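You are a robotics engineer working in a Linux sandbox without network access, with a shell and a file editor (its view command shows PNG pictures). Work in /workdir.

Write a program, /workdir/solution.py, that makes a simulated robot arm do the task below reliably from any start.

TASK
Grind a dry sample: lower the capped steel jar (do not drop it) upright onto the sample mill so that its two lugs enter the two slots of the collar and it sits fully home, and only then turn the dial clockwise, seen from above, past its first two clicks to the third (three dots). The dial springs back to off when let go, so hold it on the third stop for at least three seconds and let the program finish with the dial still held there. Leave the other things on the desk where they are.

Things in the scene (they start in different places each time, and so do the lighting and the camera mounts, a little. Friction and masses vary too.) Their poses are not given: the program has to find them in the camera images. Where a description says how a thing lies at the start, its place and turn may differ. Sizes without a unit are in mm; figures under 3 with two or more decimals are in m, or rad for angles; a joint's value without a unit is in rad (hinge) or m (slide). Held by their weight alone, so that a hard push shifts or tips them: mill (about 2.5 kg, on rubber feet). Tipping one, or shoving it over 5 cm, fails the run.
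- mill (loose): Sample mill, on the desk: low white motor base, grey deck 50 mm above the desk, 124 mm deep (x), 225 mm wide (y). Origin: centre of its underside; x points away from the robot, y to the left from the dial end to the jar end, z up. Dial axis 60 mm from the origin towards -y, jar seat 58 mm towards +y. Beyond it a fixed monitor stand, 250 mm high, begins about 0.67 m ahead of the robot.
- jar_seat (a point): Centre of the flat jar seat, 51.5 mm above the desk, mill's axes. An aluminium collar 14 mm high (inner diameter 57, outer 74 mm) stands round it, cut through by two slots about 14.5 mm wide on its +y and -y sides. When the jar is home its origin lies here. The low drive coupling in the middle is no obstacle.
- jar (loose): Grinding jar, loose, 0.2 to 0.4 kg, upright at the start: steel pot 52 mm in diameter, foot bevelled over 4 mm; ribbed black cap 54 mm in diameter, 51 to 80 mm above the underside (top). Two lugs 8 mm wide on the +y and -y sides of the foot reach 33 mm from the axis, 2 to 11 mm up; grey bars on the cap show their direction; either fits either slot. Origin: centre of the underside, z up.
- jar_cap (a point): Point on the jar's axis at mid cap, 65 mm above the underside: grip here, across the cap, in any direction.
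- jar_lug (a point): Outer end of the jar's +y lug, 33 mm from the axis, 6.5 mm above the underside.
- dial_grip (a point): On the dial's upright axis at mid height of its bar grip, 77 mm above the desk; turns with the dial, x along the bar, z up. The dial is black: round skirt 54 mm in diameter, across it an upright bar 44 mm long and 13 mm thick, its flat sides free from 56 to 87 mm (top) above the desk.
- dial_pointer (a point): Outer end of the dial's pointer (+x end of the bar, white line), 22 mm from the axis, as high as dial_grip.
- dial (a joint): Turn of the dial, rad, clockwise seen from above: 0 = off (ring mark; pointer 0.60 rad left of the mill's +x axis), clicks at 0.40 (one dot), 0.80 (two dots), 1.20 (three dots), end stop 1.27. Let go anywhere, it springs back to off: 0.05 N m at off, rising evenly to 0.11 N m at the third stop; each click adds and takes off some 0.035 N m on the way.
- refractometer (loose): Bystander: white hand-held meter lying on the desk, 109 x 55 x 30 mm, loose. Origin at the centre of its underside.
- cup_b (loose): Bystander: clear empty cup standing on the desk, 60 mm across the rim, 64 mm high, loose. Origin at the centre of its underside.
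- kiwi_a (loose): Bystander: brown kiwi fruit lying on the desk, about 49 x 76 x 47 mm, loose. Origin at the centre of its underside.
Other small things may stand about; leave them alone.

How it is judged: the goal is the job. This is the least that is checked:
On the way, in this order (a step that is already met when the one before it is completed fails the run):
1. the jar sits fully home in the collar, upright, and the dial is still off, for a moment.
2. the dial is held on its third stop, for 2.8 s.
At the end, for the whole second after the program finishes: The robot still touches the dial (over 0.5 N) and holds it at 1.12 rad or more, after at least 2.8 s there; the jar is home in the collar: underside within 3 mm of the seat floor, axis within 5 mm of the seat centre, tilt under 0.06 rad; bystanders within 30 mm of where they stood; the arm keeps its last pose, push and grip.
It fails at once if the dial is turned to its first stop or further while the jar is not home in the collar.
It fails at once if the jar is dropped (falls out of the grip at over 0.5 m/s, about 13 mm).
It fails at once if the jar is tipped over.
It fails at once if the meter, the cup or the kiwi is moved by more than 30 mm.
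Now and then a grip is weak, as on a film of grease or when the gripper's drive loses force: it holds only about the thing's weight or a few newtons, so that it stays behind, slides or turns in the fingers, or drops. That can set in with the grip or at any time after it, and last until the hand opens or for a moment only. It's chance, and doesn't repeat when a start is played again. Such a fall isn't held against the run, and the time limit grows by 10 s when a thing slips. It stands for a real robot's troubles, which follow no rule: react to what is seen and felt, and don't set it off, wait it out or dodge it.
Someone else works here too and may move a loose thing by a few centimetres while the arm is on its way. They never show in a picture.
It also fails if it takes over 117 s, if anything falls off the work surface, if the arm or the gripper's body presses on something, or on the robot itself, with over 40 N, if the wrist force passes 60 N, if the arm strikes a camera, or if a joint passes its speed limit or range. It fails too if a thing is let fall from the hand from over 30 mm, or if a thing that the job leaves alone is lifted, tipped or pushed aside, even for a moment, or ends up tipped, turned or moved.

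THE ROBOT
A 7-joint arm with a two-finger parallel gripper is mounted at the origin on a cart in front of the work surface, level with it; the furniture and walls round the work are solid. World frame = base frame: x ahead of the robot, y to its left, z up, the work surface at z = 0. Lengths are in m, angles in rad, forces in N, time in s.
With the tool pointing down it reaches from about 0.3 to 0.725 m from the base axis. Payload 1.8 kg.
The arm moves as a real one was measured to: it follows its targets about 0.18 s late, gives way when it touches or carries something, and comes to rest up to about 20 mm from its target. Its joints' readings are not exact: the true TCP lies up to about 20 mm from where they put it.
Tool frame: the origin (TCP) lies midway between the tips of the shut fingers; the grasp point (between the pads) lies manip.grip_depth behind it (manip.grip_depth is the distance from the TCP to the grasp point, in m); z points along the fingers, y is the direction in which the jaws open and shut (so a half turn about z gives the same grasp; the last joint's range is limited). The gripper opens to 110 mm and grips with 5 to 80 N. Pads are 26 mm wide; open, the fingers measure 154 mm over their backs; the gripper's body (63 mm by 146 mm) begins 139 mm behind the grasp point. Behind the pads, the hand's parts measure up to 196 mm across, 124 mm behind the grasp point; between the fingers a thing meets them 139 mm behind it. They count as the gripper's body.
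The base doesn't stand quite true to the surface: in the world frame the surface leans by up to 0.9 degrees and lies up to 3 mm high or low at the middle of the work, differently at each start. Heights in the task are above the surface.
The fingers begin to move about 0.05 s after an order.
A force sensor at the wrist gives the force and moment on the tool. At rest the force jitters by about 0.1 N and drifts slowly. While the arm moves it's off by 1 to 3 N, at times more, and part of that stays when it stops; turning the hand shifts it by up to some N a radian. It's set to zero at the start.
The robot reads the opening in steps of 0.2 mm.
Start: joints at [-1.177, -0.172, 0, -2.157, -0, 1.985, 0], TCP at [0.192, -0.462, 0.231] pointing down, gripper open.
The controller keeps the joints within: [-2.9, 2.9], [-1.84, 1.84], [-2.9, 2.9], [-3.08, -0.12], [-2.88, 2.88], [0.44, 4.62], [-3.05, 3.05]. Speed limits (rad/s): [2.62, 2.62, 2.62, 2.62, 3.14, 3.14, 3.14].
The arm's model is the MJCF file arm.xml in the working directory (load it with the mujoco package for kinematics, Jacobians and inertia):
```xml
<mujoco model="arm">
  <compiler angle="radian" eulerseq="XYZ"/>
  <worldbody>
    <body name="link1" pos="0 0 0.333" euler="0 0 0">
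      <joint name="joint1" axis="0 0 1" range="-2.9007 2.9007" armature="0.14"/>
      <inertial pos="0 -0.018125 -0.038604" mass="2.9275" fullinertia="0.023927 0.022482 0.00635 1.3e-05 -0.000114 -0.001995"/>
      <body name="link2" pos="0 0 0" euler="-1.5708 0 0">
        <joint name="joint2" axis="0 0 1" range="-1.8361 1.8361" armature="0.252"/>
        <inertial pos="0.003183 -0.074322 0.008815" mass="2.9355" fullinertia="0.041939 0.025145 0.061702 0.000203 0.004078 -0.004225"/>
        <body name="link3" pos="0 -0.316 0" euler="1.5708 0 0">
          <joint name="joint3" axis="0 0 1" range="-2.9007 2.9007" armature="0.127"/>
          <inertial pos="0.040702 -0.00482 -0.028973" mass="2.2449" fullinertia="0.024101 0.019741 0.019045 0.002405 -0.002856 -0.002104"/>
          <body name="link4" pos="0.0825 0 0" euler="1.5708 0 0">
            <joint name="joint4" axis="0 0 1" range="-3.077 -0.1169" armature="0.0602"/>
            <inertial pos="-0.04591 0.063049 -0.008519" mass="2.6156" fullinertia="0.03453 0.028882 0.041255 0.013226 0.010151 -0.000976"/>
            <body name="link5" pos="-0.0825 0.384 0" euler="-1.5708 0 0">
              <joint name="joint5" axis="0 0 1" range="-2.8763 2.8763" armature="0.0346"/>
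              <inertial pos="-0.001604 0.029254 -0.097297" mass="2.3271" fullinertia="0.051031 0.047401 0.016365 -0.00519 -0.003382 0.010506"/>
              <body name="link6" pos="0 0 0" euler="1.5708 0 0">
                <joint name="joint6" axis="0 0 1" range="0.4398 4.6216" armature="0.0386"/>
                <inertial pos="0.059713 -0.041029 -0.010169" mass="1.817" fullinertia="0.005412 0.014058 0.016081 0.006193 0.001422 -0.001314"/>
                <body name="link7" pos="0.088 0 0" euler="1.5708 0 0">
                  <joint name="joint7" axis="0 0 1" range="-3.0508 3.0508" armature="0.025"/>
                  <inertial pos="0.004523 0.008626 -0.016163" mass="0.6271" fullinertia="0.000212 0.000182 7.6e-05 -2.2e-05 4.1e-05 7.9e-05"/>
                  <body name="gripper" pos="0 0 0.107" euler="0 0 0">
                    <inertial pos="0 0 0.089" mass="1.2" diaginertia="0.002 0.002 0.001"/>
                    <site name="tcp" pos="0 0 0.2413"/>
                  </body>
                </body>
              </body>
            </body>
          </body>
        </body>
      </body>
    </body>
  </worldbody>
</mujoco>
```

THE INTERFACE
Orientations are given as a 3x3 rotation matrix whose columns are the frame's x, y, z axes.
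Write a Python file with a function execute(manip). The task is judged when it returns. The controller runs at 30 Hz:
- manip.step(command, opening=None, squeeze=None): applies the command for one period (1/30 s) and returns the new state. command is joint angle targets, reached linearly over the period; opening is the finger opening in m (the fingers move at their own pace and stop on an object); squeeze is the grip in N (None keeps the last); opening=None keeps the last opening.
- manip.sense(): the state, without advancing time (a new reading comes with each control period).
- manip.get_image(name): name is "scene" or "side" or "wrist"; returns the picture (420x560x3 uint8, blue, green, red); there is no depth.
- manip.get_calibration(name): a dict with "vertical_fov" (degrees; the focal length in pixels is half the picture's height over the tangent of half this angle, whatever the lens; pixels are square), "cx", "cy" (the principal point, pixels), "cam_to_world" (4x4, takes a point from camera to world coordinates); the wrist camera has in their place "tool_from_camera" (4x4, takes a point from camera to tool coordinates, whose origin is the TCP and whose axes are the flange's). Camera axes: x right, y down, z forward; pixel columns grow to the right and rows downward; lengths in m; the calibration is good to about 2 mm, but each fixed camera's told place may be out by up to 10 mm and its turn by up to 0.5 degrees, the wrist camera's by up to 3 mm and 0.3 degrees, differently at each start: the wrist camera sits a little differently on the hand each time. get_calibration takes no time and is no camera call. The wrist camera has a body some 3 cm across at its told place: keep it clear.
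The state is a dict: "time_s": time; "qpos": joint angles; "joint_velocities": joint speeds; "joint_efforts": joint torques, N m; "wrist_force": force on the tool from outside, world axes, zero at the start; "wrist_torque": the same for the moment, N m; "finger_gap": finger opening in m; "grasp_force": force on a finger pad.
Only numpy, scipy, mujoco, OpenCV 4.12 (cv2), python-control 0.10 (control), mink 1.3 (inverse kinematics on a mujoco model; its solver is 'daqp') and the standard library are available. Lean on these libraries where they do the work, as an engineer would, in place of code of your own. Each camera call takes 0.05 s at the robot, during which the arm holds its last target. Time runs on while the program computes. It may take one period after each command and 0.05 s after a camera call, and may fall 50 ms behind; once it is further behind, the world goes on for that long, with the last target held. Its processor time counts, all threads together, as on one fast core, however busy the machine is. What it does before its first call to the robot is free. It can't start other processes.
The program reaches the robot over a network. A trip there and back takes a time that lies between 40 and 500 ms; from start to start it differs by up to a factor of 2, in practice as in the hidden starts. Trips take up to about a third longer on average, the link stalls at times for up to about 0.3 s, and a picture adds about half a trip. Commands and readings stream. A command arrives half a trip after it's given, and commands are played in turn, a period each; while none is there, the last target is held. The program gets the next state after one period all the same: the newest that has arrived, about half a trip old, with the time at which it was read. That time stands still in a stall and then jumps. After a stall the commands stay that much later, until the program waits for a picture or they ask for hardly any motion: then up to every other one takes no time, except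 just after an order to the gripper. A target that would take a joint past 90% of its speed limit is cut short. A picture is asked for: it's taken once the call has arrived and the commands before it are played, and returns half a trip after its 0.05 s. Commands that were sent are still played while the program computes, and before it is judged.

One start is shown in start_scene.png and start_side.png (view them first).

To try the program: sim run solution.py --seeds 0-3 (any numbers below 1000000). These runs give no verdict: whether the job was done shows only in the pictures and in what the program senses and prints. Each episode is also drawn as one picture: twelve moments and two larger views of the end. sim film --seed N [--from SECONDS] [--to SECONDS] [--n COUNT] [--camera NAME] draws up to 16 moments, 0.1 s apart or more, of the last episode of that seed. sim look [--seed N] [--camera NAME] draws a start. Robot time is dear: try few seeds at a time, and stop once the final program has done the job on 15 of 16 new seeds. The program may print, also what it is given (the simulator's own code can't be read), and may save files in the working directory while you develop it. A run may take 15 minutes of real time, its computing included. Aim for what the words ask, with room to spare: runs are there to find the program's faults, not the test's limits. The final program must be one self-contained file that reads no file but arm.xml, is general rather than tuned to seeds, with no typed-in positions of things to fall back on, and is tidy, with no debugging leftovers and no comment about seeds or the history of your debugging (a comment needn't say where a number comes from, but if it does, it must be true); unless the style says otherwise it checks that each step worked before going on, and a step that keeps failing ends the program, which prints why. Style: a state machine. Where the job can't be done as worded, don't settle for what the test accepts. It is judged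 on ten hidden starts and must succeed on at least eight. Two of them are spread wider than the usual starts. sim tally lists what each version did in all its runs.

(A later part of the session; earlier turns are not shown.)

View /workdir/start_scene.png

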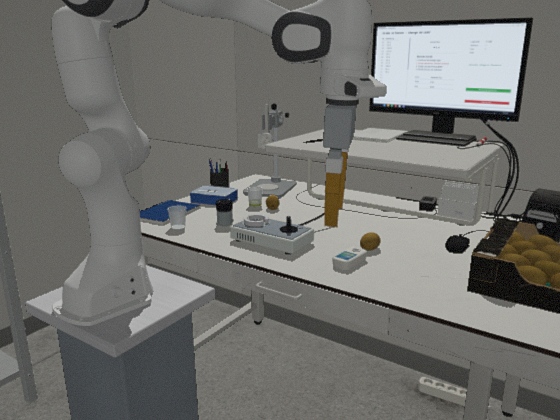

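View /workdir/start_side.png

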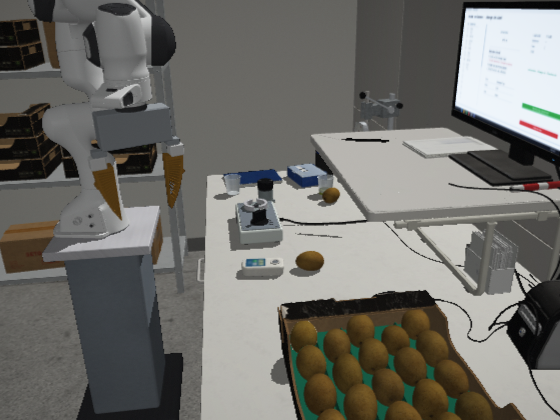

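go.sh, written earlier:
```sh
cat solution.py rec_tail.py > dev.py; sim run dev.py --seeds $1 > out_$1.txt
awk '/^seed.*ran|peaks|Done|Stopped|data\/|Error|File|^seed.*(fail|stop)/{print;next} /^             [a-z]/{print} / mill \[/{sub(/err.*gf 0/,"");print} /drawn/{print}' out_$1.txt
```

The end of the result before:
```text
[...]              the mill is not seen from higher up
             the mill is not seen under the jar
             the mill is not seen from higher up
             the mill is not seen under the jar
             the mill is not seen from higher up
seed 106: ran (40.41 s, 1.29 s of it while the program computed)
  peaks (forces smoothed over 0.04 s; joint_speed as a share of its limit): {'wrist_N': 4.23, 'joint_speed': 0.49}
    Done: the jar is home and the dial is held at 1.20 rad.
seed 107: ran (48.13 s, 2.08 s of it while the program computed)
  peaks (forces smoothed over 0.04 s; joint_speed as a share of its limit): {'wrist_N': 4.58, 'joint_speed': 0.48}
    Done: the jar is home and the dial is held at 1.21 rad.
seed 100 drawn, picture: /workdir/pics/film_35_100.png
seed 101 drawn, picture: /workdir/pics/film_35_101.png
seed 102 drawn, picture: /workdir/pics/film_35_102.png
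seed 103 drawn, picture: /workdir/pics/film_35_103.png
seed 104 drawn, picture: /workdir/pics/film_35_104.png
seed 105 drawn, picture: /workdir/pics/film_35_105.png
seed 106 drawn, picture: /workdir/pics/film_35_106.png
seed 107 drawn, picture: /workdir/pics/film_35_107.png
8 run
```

```bash
cd /workdir; (cat solution.py rec_tail.py; printf 'def carry_back(self): raise Failure("cut")\nJob.carry_back=carry_back;Job.insert_jar=carry_back\n') > devf.py; sim run devf.py --seeds 105,107 | tee o.txt | cut -c1-190; python show.py $(grep -o 'r_[0-9]*' o.txt | tail -1 | cut -c3-); cp m.png m2.png; python show.py $(grep -o 'r_[0-9]*' o.txt | head -1 | cut -c3-)
```

View /workdir/m.png

View /workdir/m2.png

```text
seed 105: ran (26.36 s, 1.16 s of it while the program computed)
  peaks (forces smoothed over 0.04 s; joint_speed as a share of its limit): {'wrist_N': 4.01, 'joint_speed': 0.53}; upsets: ['jar was moved 29 mm at 5.9 s']
  printed:
      0.0 s  survey
                  jar [650.8 150.7  -0. ] -0.76  err [ 0.1  0.4 -0.8] yaw 0.00 F [-0.4 -0.2  0. ] gap 110.0 gf 0 mill [537.5 -69.8   2.6] 0.01 cup None
      3.6 s  approach_jar
             the jar has moved
                  jar [672.9 168.3  -2.2] -0.76  err [-0.9 -0.4  0.2] yaw -0.00 F [-0.6 -0.3 -0.2] gap 110.0 gf 0
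      7.7 s  approach_jar
                  jar [672.9 168.1  -2.2] -0.76  err [-0.7 -0.5  0.3] yaw -0.00 F [-0.5 -0.1  0.1] gap 110.0 gf 0
      9.9 s  straddle_jar
                  jar [672.9 168.3  -0.7] -0.76  err [-1.  -0.1  0.7] yaw -0.00 F [-0.5 -0.1 -0.2] gap 79.9 gf 0
     13.4 s  grip_jar
                  jar [672.9 168.3  -0.7] -0.76 inhand [-18.3   0.1  43. ] err [-0.7  0.3  1. ] yaw 0.00 F [-0.3 -0.3 -0.3] gap 50.7 gf 50
     14.2 s  lift_jar
                  jar [672.7 164.2   7.8] -0.76 inhand [-17.9   3.5  42.1] err [-0.8 -0.4 -2.4] yaw -0.00 F [-0.6 -0.  -3.3] gap 50.7 gf 50
     15.9 s  carry_jar
     18.3 s  align_jar
             the mill is not seen under the jar
                  jar-seat [-0.5 -0.1 23.3] -0.001 inhand [-18.    3.5  42.5] err [-0.3 -0.1 -0.4] yaw 0.77 F [-0.7 -0.8 -3.4] gap 50.7 gf 50
     21.9 s  refind_mill
             the mill is not seen from higher up
     24.8 s  carry_back
    Stopped: cut
    data/r_75241.pkl
seed 107: ran (26.5 s, 1.2 s of it while the program computed)
  peaks (forces smoothed over 0.04 s; joint_speed as a share of its limit): {'wrist_N': 4.54, 'joint_speed': 0.35}
  printed:
      0.0 s  survey
                  jar [599.6 114.2  -3.8] 0.43  err [ 0.1  0.4 -0.8] yaw 0.00 F [ 0.4  0.4 -0.1] gap 110.0 gf 0 mill [ 420.8 -193.9    1. ] 0.11 cup [419.6 172.2  64. ]
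      3.9 s  approach_jar
                  jar [599.8 113.1  -5.1] 0.43  err [-0.7 -0.   0.2] yaw 0.15 F [0.4 0.5 0. ] gap 110.0 gf 0
      8.5 s  straddle_jar
                  jar [599.7 113.3  -4.1] 0.43  err [-0.6  0.8  0.7] yaw 0.15 F [ 0.3  0.6 -0. ] gap 79.9 gf 0
     12.1 s  grip_jar
                  jar [599.7 113.3  -4.1] 0.43 inhand [-12.3   0.7  44.6] err [-0.6  0.8  0.7] yaw 0.15 F [0.6 0.4 0. ] gap 50.7 gf 50
     12.9 s  lift_jar
                  jar [598.9 112.6   3.5] 0.43 inhand [-12.1   1.1  44.5] err [-1.4  0.5 -3. ] yaw 0.15 F [ 0.5  0.6 -3.5] gap 50.7 gf 50
     15.1 s  carry_jar
     17.6 s  align_jar
                  jar-seat [ 0.1  0.2 23.1] 0.001 inhand [-12.    1.   44.5] err [ 0.3  0.4 -0.3] yaw -0.17 F [ 0.5  0.4 -3.5] gap 50.7 gf 50
     24.7 s  carry_back
    Stopped: cut
    data/r_83419.pkl
seed 105 drawn, picture: /workdir/pics/film_37_105.png
seed 107 drawn, picture: /workdir/pics/film_37_107.png
2 run
```

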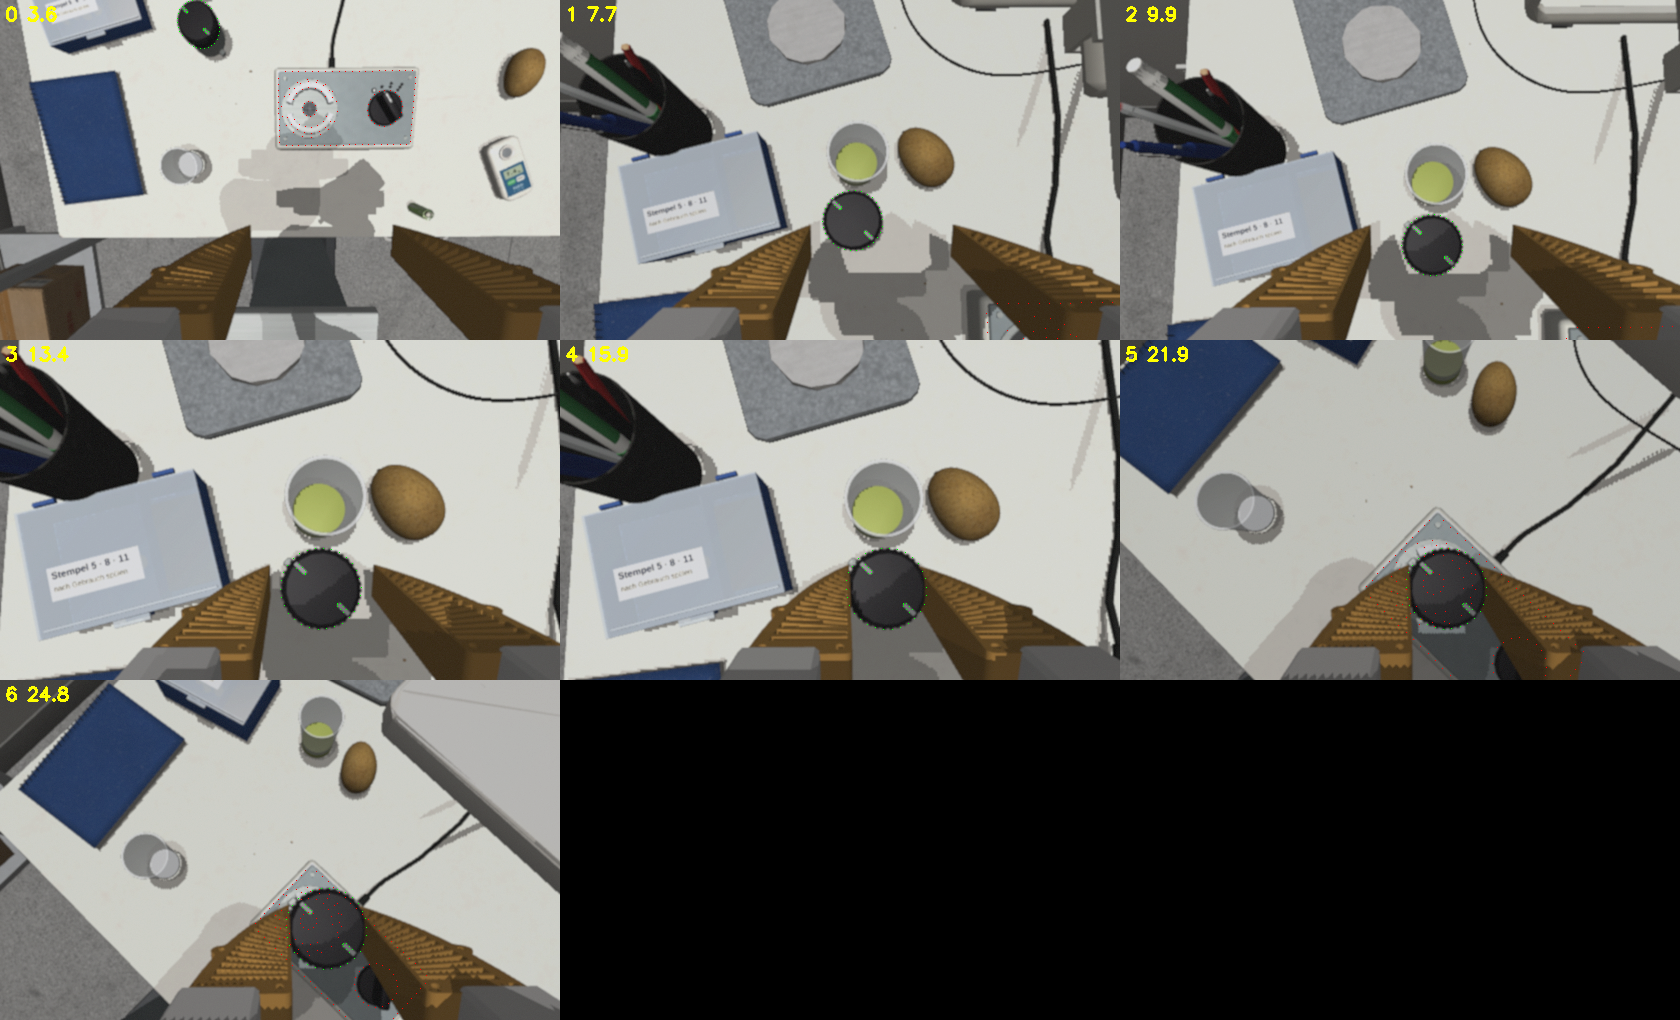

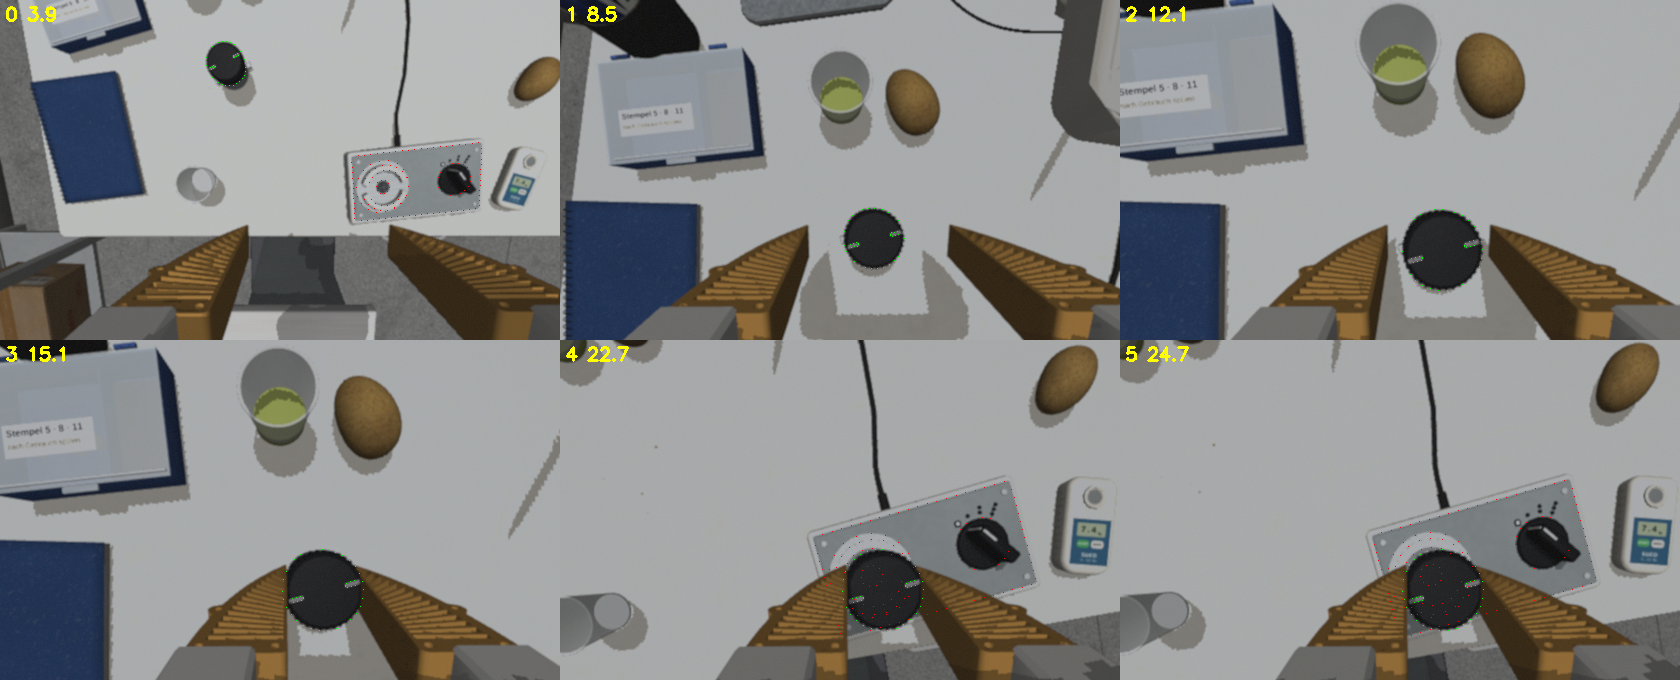

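```bash
cd /workdir; export OMP_NUM_THREADS=1 OPENBLAS_NUM_THREADS=1; python - <<'E'
from solution import *
import pickle
log,ims,cal,*_=pickle.load(open('data/r_75241.pkl','rb'));v=View(*ims[6][:2],cal)
for u in[(391,32),(393,15),(401,1),(480,113),(559,184)]:
    d=v.camera[:3,:3]@np.r_[(u-v.centre)/v.focal,1];o=v.camera[:3,3];print(u,(o+d*(.25-o[2])/d[2]).round(3))
s=open('solution.py').read()
def rep(a,b):
    global s
    assert s.count(a)==1,(s.count(a),a);s=s.replace(a,b)
def span(a,b,new):
    global s
    s=s[:s.index(a)]+new+s[s.index(b):]
rep('STAND_FRONT, STAND_TOP = 0.650, 0.265  # the monitor stand, margins included\n','''
# Room kept free for the fixed monitor stand (world x, y, z), and the wrist's easy reach.
STAND_FRONT, STAND_LEFT_END, STAND_TOP = 0.650, 0.070, 0.265
WRIST_REACH = 0.68
''')
rep('''    HAND_ROW = 310  # the hand fills the picture below this row
    GAMMA = 2.2     # blurred''','''    FINGER_ROW = 215  # the orange fingers show below this row
    HAND_ROW = 310    # the hand fills the picture below this row
    GAMMA = 2.2       # blurred''')
rep('''        blue, _, red = cv2.split(cv2.blur(image, (3, 3)).astype(np.float32))
''','''        self.colour = cv2.blur(image, (3, 3)).astype(np.float32)
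        blue, _, red = cv2.split(self.colour)
''')
rep('        fingers[self.HAND_ROW:] = 1\n','        fingers[:self.FINGER_ROW], fingers[self.HAND_ROW:] = 0, 1\n')
rep('''        self.visible = view.visible(pixels)
''','''        self.visible = view.visible(pixels)
        self.colour = cv2.remap(view.colour, pixels.astype(np.float32), None, cv2.INTER_LINEAR)
''')
span('def find_cup','# ---------------------------------------------------------------- the arm','''def find_cups(view, jar, mill):
    """Centres (x, y) of the clear cups near the jar, known by their round rims and bases."""
    def doubled(vectors):
        x, y = vectors[..., 0], vectors[..., 1]
        return np.stack([x * x - y * y, 2 * x * y], axis=-1)

    score = 0
    for height, radius in ((0.002, 0.021), (CUP_HEIGHT, CUP_RADIUS)):
        plan = Plan(view, np.r_[jar[:2, 3], height], 0.19)
        score = score + plan.match(doubled(plan.edges), radius * ring(48), doubled(ring(48))) / 2
    score[(plan.distance(jar[:3, 3]) < 0.05) | (mill_distance(mill, plan.points) < 0.02)] = 0
    cups = []
    while score.max() > 0.22:
        cups.append(plan.peak(score)[1][:2])
        score[plan.distance(cups[-1]) < 0.05] = 0
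    return cups


def find_clutter(view, jar):
    """Points (x, y) near the jar that are much more colourful than the desk."""
    plan = Plan(view, np.r_[jar[:2, 3], 0.04], 0.13)
    tint = np.log(plan.colour + 10)
    tint -= tint.mean(axis=2, keepdims=True)
    tint -= np.median(tint[plan.visible], axis=0)
    coloured = plan.visible & (np.linalg.norm(tint, axis=2) > 0.25)
    return list(plan.points[::3, ::3][coloured[::3, ::3], :2])


''')
rep('        self.mill = self.jar = self.cup = None\n','        self.mill = self.jar = None\n        self.cups, self.clutter = [], []\n')
rep('''    def update_held_jar''','''    def note_bystanders(self, view):
        view = view.without_jar(self.jar)
        self.cups += find_cups(view, self.jar, self.mill)
        self.clutter += find_clutter(view, self.jar)

    def update_held_jar''')
rep('self.cup = find_cup(view, self.jar, self.mill)','self.note_bystanders(view)')
rep('''            return self.approach_dial
        self.plan_jar_grasp()''','''            return self.approach_dial
        self.note_bystanders(view)
        self.plan_jar_grasp()''')
span('    def stand_overlap','    def seated_poses','''    def hand_points(self, opening):
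        """Points round the gripper's body, finger carriages, fingers and camera (tool frame)."""
        def slab(half_x, half_y, behind):
            return product((-half_x, 0, half_x), np.linspace(-half_y, half_y, 7),
                           [-self.manip.grip_depth - behind])

        camera = self.calibration["tool_from_camera"][:3, 3]
        return np.array([*slab(0.032, 0.073, 0.139), *slab(0.02, 0.043 + opening / 2, 0.124),
                         *slab(0.015, 0.022 + opening / 2, 0.07),
                         *product(*zip(camera - 0.016, camera + 0.016))])

    def crowding(self, tool, cups, clutter):
        """How far the open fingertips fall short of their berth from mill, cups and clutter."""
        back = JAR_OPENING / 2 + 0.012
        tips = apply(tool, list(product((-0.013, 0.013), (-back, -0.03, 0.03, back), [0.0])))
        to_cups, to_clutter = (cdist(tips[:, :2], points).min(initial=1.0)
                               for points in (cups, clutter))
        return (max(0.025 - mill_distance(self.mill, tips).min(), 0)
                + max(0.025 + CUP_RADIUS - to_cups, 0) + 0.4 * max(0.02 - to_clutter, 0))

''')
span('    def plan_jar_grasp','    def place_pose','''    def plan_jar_grasp(self):
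        """Choose a grip that has room at both ends of the carry and keeps the mill in sight."""
        jar = pose(self.jar[:3, 3], yaw_of(self.jar))
        cap, present_yaw = apply(self.jar, CAP_MIDDLE), hand_yaw(self.arm.target)
        cups, clutter = np.reshape(self.cups, (-1, 2)), np.reshape(self.clutter, (-1, 2))
        picking, placing = self.hand_points(FULL_OPENING), self.hand_points(JAR_OPENING)
        options = []
        for yaw, lean in product([present_yaw, *np.arange(-1.8, 2.3, 0.15)], LEANS):
            grasp = self.grasp_at(cap, yaw, lean)
            stretch = max(np.linalg.norm(apply(grasp, (0, 0, -0.3))[:2]) - WRIST_REACH, 0)
            cramped = (stretch + 2 * self.crowding(grasp, cups, clutter)
                       + 3 * stand_overlap(grasp, picking))
            for seated in self.seated_poses():
                place = seated @ relative(jar, grasp)
                view_yaw = wrap(hand_yaw(place) - yaw_of(self.mill))
                if not MILL_IN_SIGHT[0] < view_yaw < MILL_IN_SIGHT[1]:
                    continue
                cost = (200 * (cramped + 3 * stand_overlap(place, placing)) + 5 * lean
                        + (view_yaw + 0.7) ** 2 + 0.2 * yaw ** 2 + 0.5 * (yaw != present_yaw))
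                options.append((cost, grasp, hand_yaw(place)))
        _, self.grasp, self.place_yaw = min(options, key=lambda option: option[0])

''')
rep('LEANS = (0.0, 0.1, 0.2, 0.3)\n','LEANS = (0.0, 0.1, 0.2, 0.3)\nMILL_IN_SIGHT = (-2.4, 0.1)  # yaws of the hand over the seat, from the mill\'s x axis\n')
span('    def dial_pose','    # ---- shared motions','''    def dial_pose(self):
        """Tool pose on the dial at off, leaning as little as clears the stand through the turn."""
        point = apply(self.mill, DIAL_TOP - [0, 0, 0.005])
        off, hand = yaw_of(self.mill) + DIAL_OFF_YAW, self.hand_points(DIAL_OPENING)

        def overlap(lean):
            return max(stand_overlap(self.grasp_at(point, off - angle, lean), hand)
                       for angle in np.linspace(0, THIRD_STOP, 5))

        return self.grasp_at(point, off, min(LEANS, key=overlap))

''')
s=s.replace('dial_pose(0.0)','dial_pose()')
rep('''    return wrap(yaw_of(frame) + np.pi)
''','''    return wrap(yaw_of(frame) + np.pi)


def stand_overlap(tool, points):
    """How far points of the hand reach into the room kept for the monitor stand."""
    x, y, z = apply(tool, points).T
    return np.minimum(x - STAND_FRONT, STAND_LEFT_END - y)[z < STAND_TOP].max(initial=0.0)
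''')
rep('''    def lower_onto_grasp''','''    def carry_to(self, goal):
        """Carry the jar level between its pick-up place and the mill, round the stand's corner."""
        too_far = self.grasp[0, 3] - (STAND_FRONT - 0.07)
        corner = at_height(pose((-too_far, 0, 0)) @ self.grasp, goal[2, 3])
        stops = [corner, goal] if too_far > 0.02 else [goal]
        return all(self.arm.move(stop, abort=self.hand_is_empty) for stop in stops)

    def lower_onto_grasp''')
rep('arm.move(at_height(self.place_pose(), lifted[2, 3]), abort=self.hand_is_empty)','self.carry_to(at_height(self.place_pose(), lifted[2, 3]))')
rep('self.arm.move(at_height(self.grasp, TRAVEL_HEIGHT), abort=self.hand_is_empty)','self.carry_to(at_height(self.grasp, TRAVEL_HEIGHT))')
rep('(0.48, 0.14, 0.28)','(0.52, 0.14, 0.28)')
open('solution.py','w').write(s)
E
cat > t_plan.py <<'E'
from solution import *
import pickle,glob,time
cv2.setNumThreads(1);T=[]
for n,i in[('75241',0),('75241',1),('75241',2),('83419',0),('83419',1),('6280',0),('6280',1),('23834',0),('23834',2),('25218',0),('25218',1),('54699',3),('59402',0),('59402',2),('79867',1)]:
    log,ims,cal,*_=pickle.load(open(f'data/r_{n}.pkl','rb'))
    class Mn: sense=lambda s:log[0][1];get_calibration=lambda s,n:cal;grip_depth=.0189
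    J=Job(Mn());v=View(*ims[i][:2],cal);J.mill,J.jar=ims[i+1][3:5];t=time.time();J.note_bystanders(v);J.plan_jar_grasp();t=time.time()-t;o=ims[i][0].copy()
    def dots(P,c,r):
        for u in v.project(np.reshape(P,(-1,3))).round().astype(int):cv2.circle(o,tuple(u),r,c,-1)
    for c in J.cups:dots(np.r_[c,.064]+.03*ring(20),(0,0,255),1)
    dots([np.r_[c,.04] for c in J.clutter],(255,0,255),1);dots(apply(J.grasp,list(product((-.013,.013),(-.052,-.04,.04,.052),[0]))),(0,255,0),2)
    cv2.putText(o,'%s yaw %.2f lean %.1f place %.2f t %.2f'%(n,hand_yaw(J.grasp),np.arccos(-J.grasp[2,2]),J.place_yaw,t),(5,280),0,.6,(0,255,255),2);T.append(o[:290])
cv2.imwrite('m.png',np.vstack([np.hstack(T[i:i+3]) for i in range(0,len(T),3)]))
E
python t_plan.py
```

View /workdir/m.png

```text
(391, 32) [0.669 0.059 0.25 ]
(393, 15) [0.678 0.066 0.25 ]
(401, 1) [0.689 0.069 0.25 ]
(480, 113) [ 0.668 -0.021  0.25 ]
(559, 184) [ 0.669 -0.088  0.25 ]
Traceback (most recent call last):
  File "/workdir/t_plan.py", line 7, in <module>
    J=Job(Mn());v=View(*ims[i][:2],cal);J.mill,J.jar=ims[i+1][3:5];t=time.time();J.note_bystanders(v);J.plan_jar_grasp();t=time.time()-t;o=ims[i][0].copy()
                                                                                                      ~~~~~~~~~~~~~~~~^^
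  File "/workdir/solution.py", line 695, in plan_jar_grasp
    cramped = (stretch + 2 * self.crowding(grasp, cups, clutter)
                             ~~~~~~~~~~~~~^^^^^^^^^^^^^^^^^^^^^^
  File "/workdir/solution.py", line 675, in crowding
    to_cups, to_clutter = (cdist(tips[:, :2], points).min(initial=1.0)
    ^^^^^^^^^^^^^^^^^^^
  File "/workdir/solution.py", line 675, in <genexpr>
    to_cups, to_clutter = (cdist(tips[:, :2], points).min(initial=1.0)
                           ^^^^^
NameError: name 'cdist' is not defined. Did you mean: 'dict'?
```

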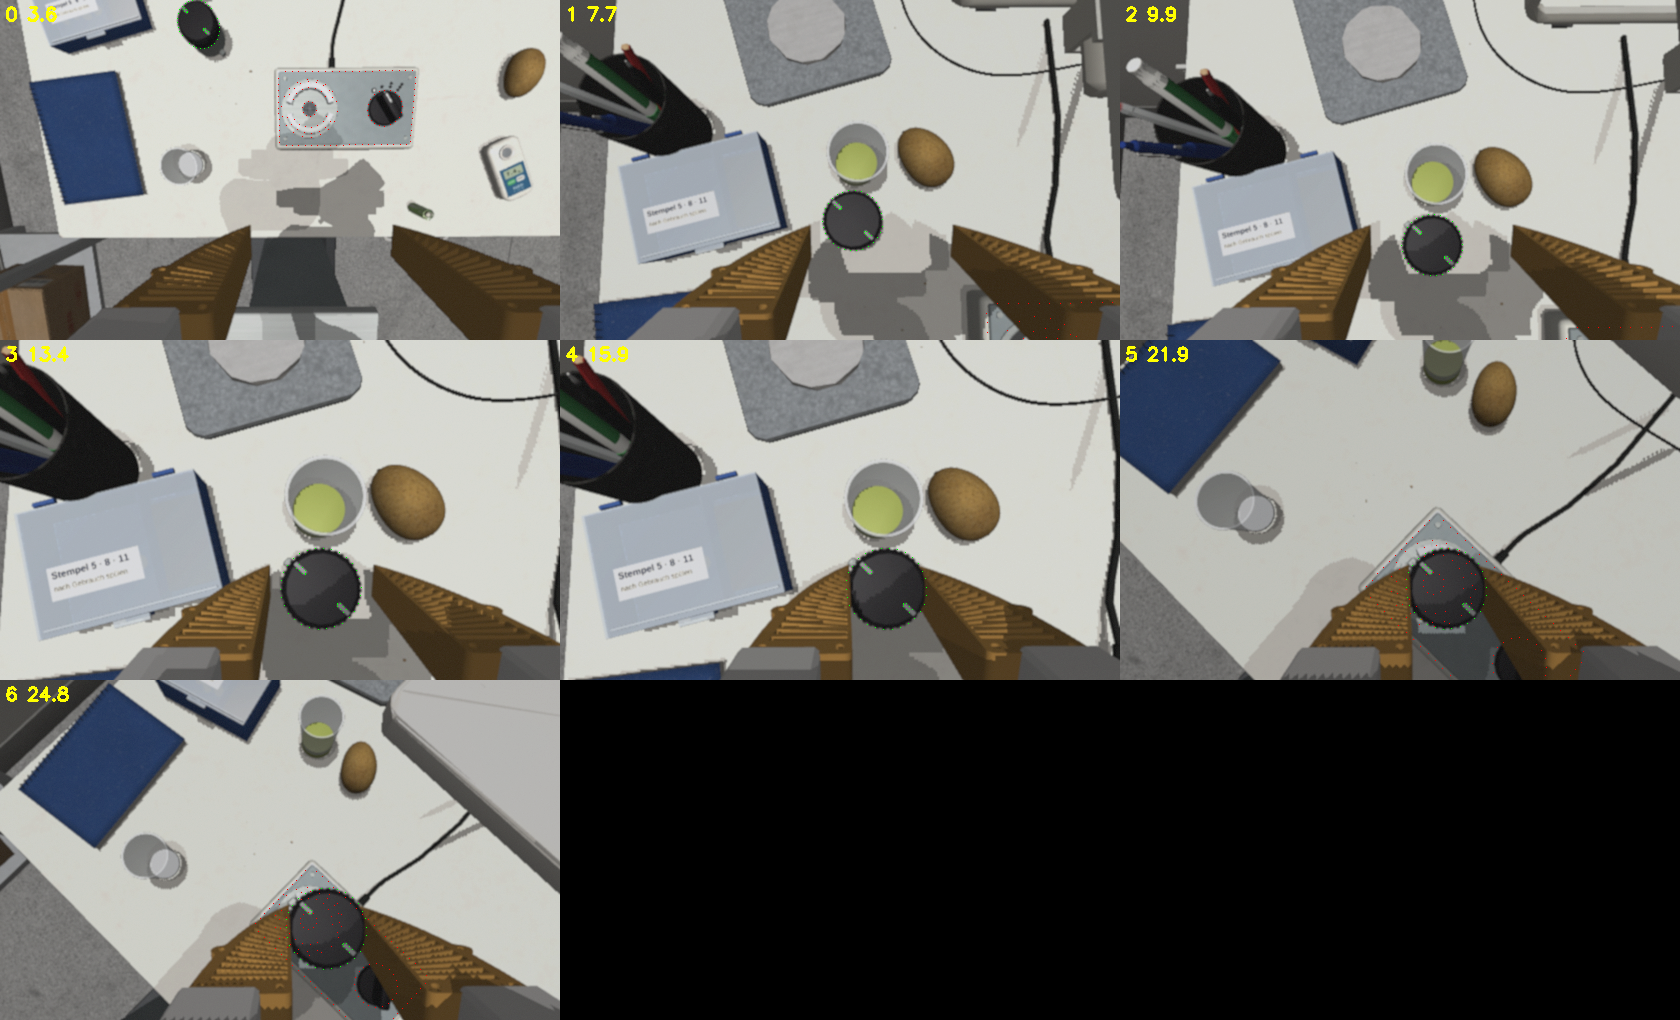

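```bash
cd /workdir; export OMP_NUM_THREADS=1 OPENBLAS_NUM_THREADS=1; sed -i 's/^from scipy.spatial.transform/from scipy.spatial.distance import cdist\n&/; s/0.650, 0.070, 0.265/0.650, 0.095, 0.265/; s/(-2.4, 0.1)/(-2.5, 0.15)/' solution.py; python t_plan.py
```

View /workdir/m.png

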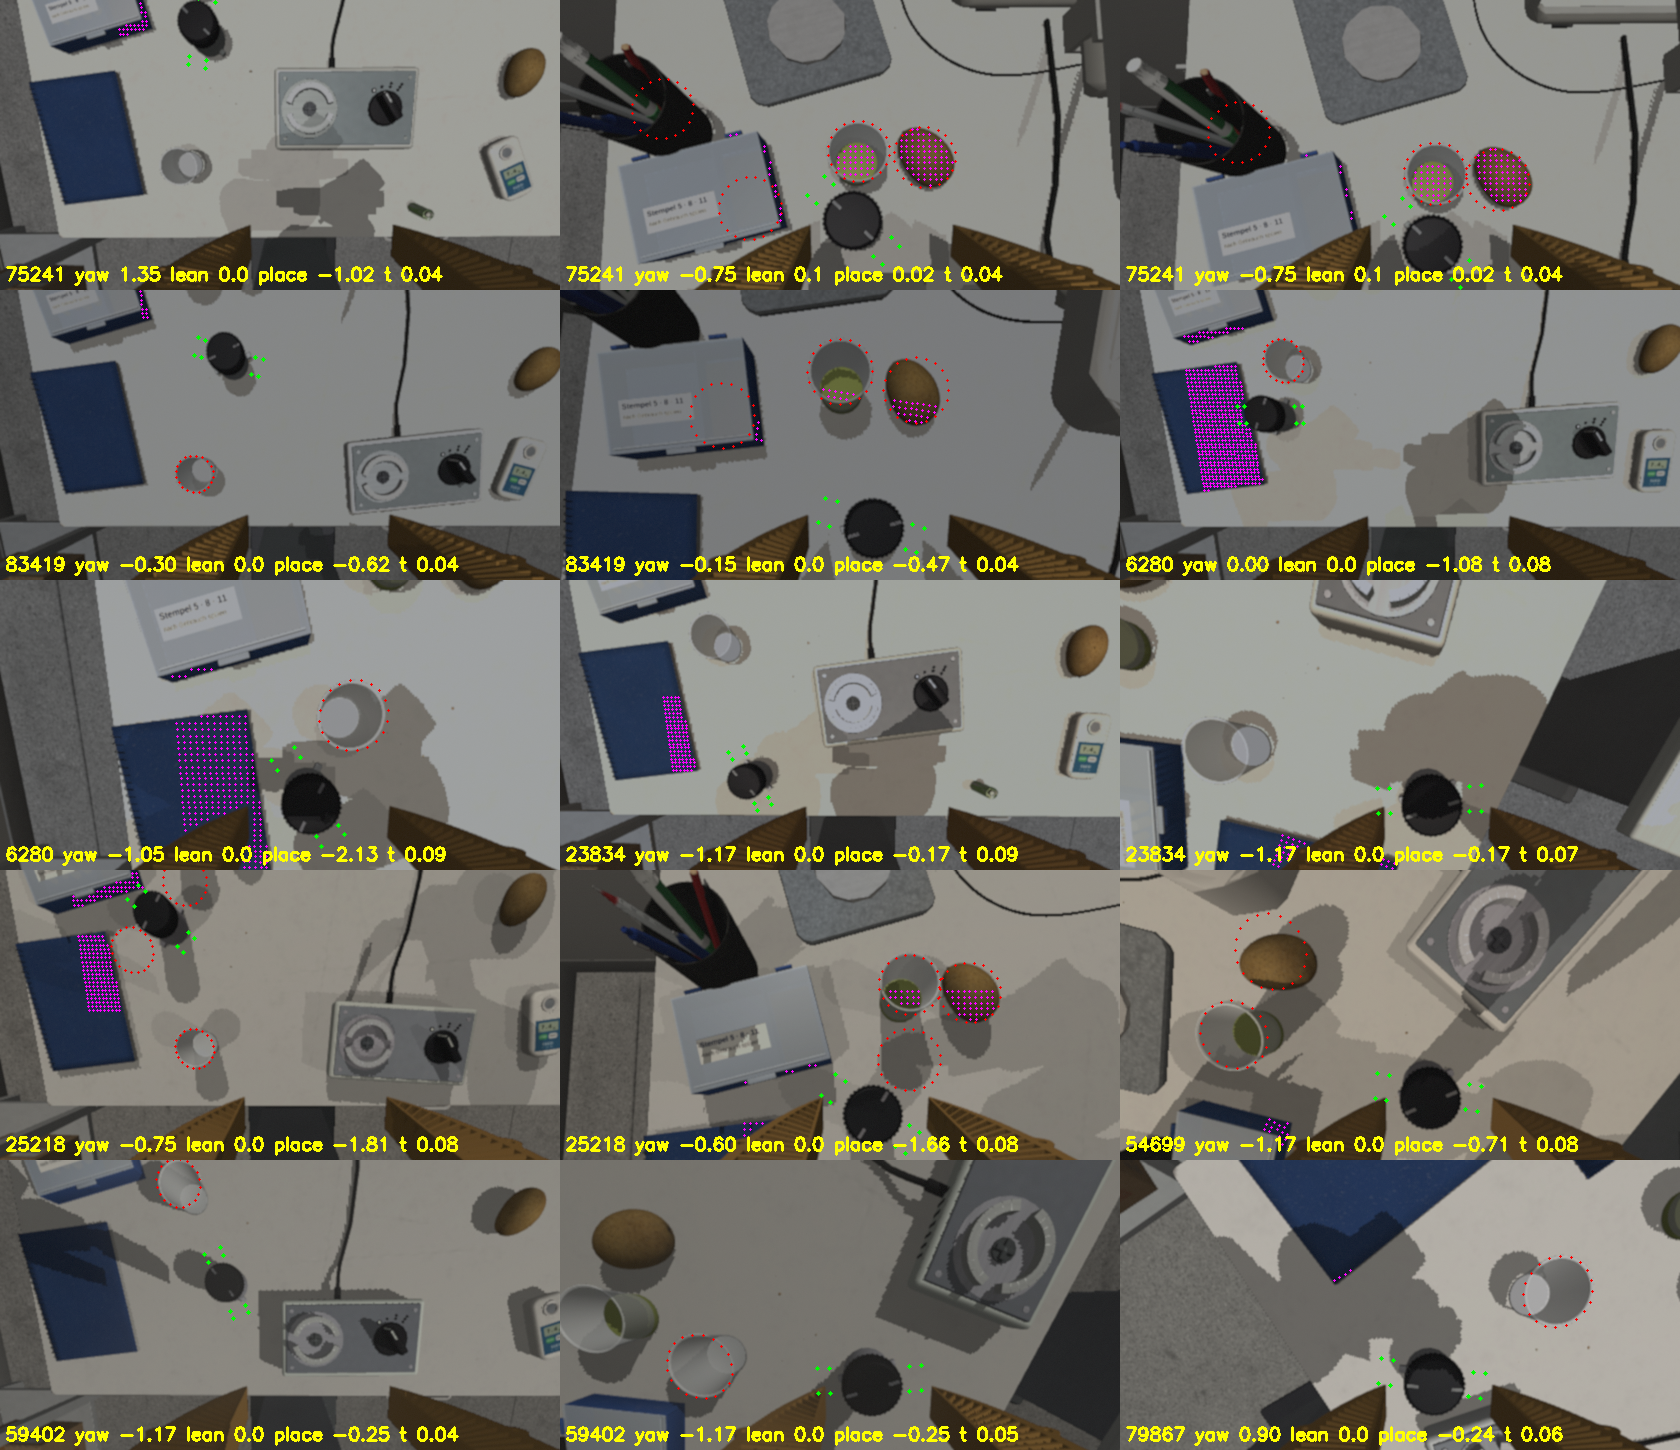

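```bash
cd /workdir; export OMP_NUM_THREADS=1 OPENBLAS_NUM_THREADS=1; python - <<'E'
s=open('solution.py').read()
def rep(a,b):
    global s
    assert s.count(a)==1,(s.count(a),a);s=s.replace(a,b)
rep('score.max() > 0.22','score.max() > 0.27')
rep('''        return (max(0.025 - mill_distance(self.mill, tips).min(), 0)
                + max(0.025 + CUP_RADIUS - to_cups, 0) + 0.4 * max(0.02 - to_clutter, 0))
''','''        return [0.025 - mill_distance(self.mill, tips).min(), 0.03 + CUP_RADIUS - to_cups,
                0.4 * (0.02 - to_clutter)]
''')
rep('''            stretch = max(np.linalg.norm(apply(grasp, (0, 0, -0.3))[:2]) - WRIST_REACH, 0)
            cramped = (stretch + 2 * self.crowding(grasp, cups, clutter)
                       + 3 * stand_overlap(grasp, picking))
''','''            stretch = np.linalg.norm(apply(grasp, (0, 0, -0.3))[:2]) - WRIST_REACH
            at_pick = [stretch, stand_overlap(grasp, picking), *self.crowding(grasp, cups, clutter)]
''')
rep('''                cost = (200 * (cramped + 3 * stand_overlap(place, placing)) + 5 * lean
''','''                shortfalls = np.maximum([*at_pick, stand_overlap(place, placing)], 0)
                cost = (np.sum((shortfalls / 0.006) ** 2) + 5 * lean
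''')
open('solution.py','w').write(s)
E
awk 'length>100' solution.py; python t_plan.py && sh go.sh 105,25,22; grep -A1 -E "align_jar|release_jar|grip_jar" out_105,25,22.txt | grep inhand | cut -c14-150
```

```text
seed 105: stopped at 3.78 s: the program stopped with an error, or used up its computing time (3.78 s)
  peaks (forces smoothed over 0.04 s; joint_speed as a share of its limit): {'wrist_N': 1.05, 'joint_speed': 0.34}
      File "/workdir/dev.py", line 1014, in execute
      File "/workdir/dev.py", line 609, in run
      File "/workdir/dev.py", line 1000, in g
    AttributeError: 'Job' object has no attribute 'cup'. Did you mean: 'cups'?
    data/r_75241.pkl
seed 25: stopped at 4.14 s: the program stopped with an error, or used up its computing time (4.14 s)
  peaks (forces smoothed over 0.04 s; joint_speed as a share of its limit): {'wrist_N': 1.0, 'joint_speed': 0.34}
      File "/workdir/dev.py", line 1014, in execute
      File "/workdir/dev.py", line 609, in run
      File "/workdir/dev.py", line 1000, in g
    AttributeError: 'Job' object has no attribute 'cup'. Did you mean: 'cups'?
    data/r_73019.pkl
seed 22: stopped at 3.91 s: the program stopped with an error, or used up its computing time (3.91 s)
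  peaks (forces smoothed over 0.04 s; joint_speed as a share of its limit): {'wrist_N': 1.02, 'joint_speed': 0.34}
      File "/workdir/dev.py", line 1014, in execute
      File "/workdir/dev.py", line 609, in run
      File "/workdir/dev.py", line 1000, in g
    AttributeError: 'Job' object has no attribute 'cup'. Did you mean: 'cups'?
    data/r_6280.pkl
seed 22 drawn, picture: /workdir/pics/film_40_22.png
seed 25 drawn, picture: /workdir/pics/film_40_25.png
seed 105 drawn, picture: /workdir/pics/film_40_105.png
```

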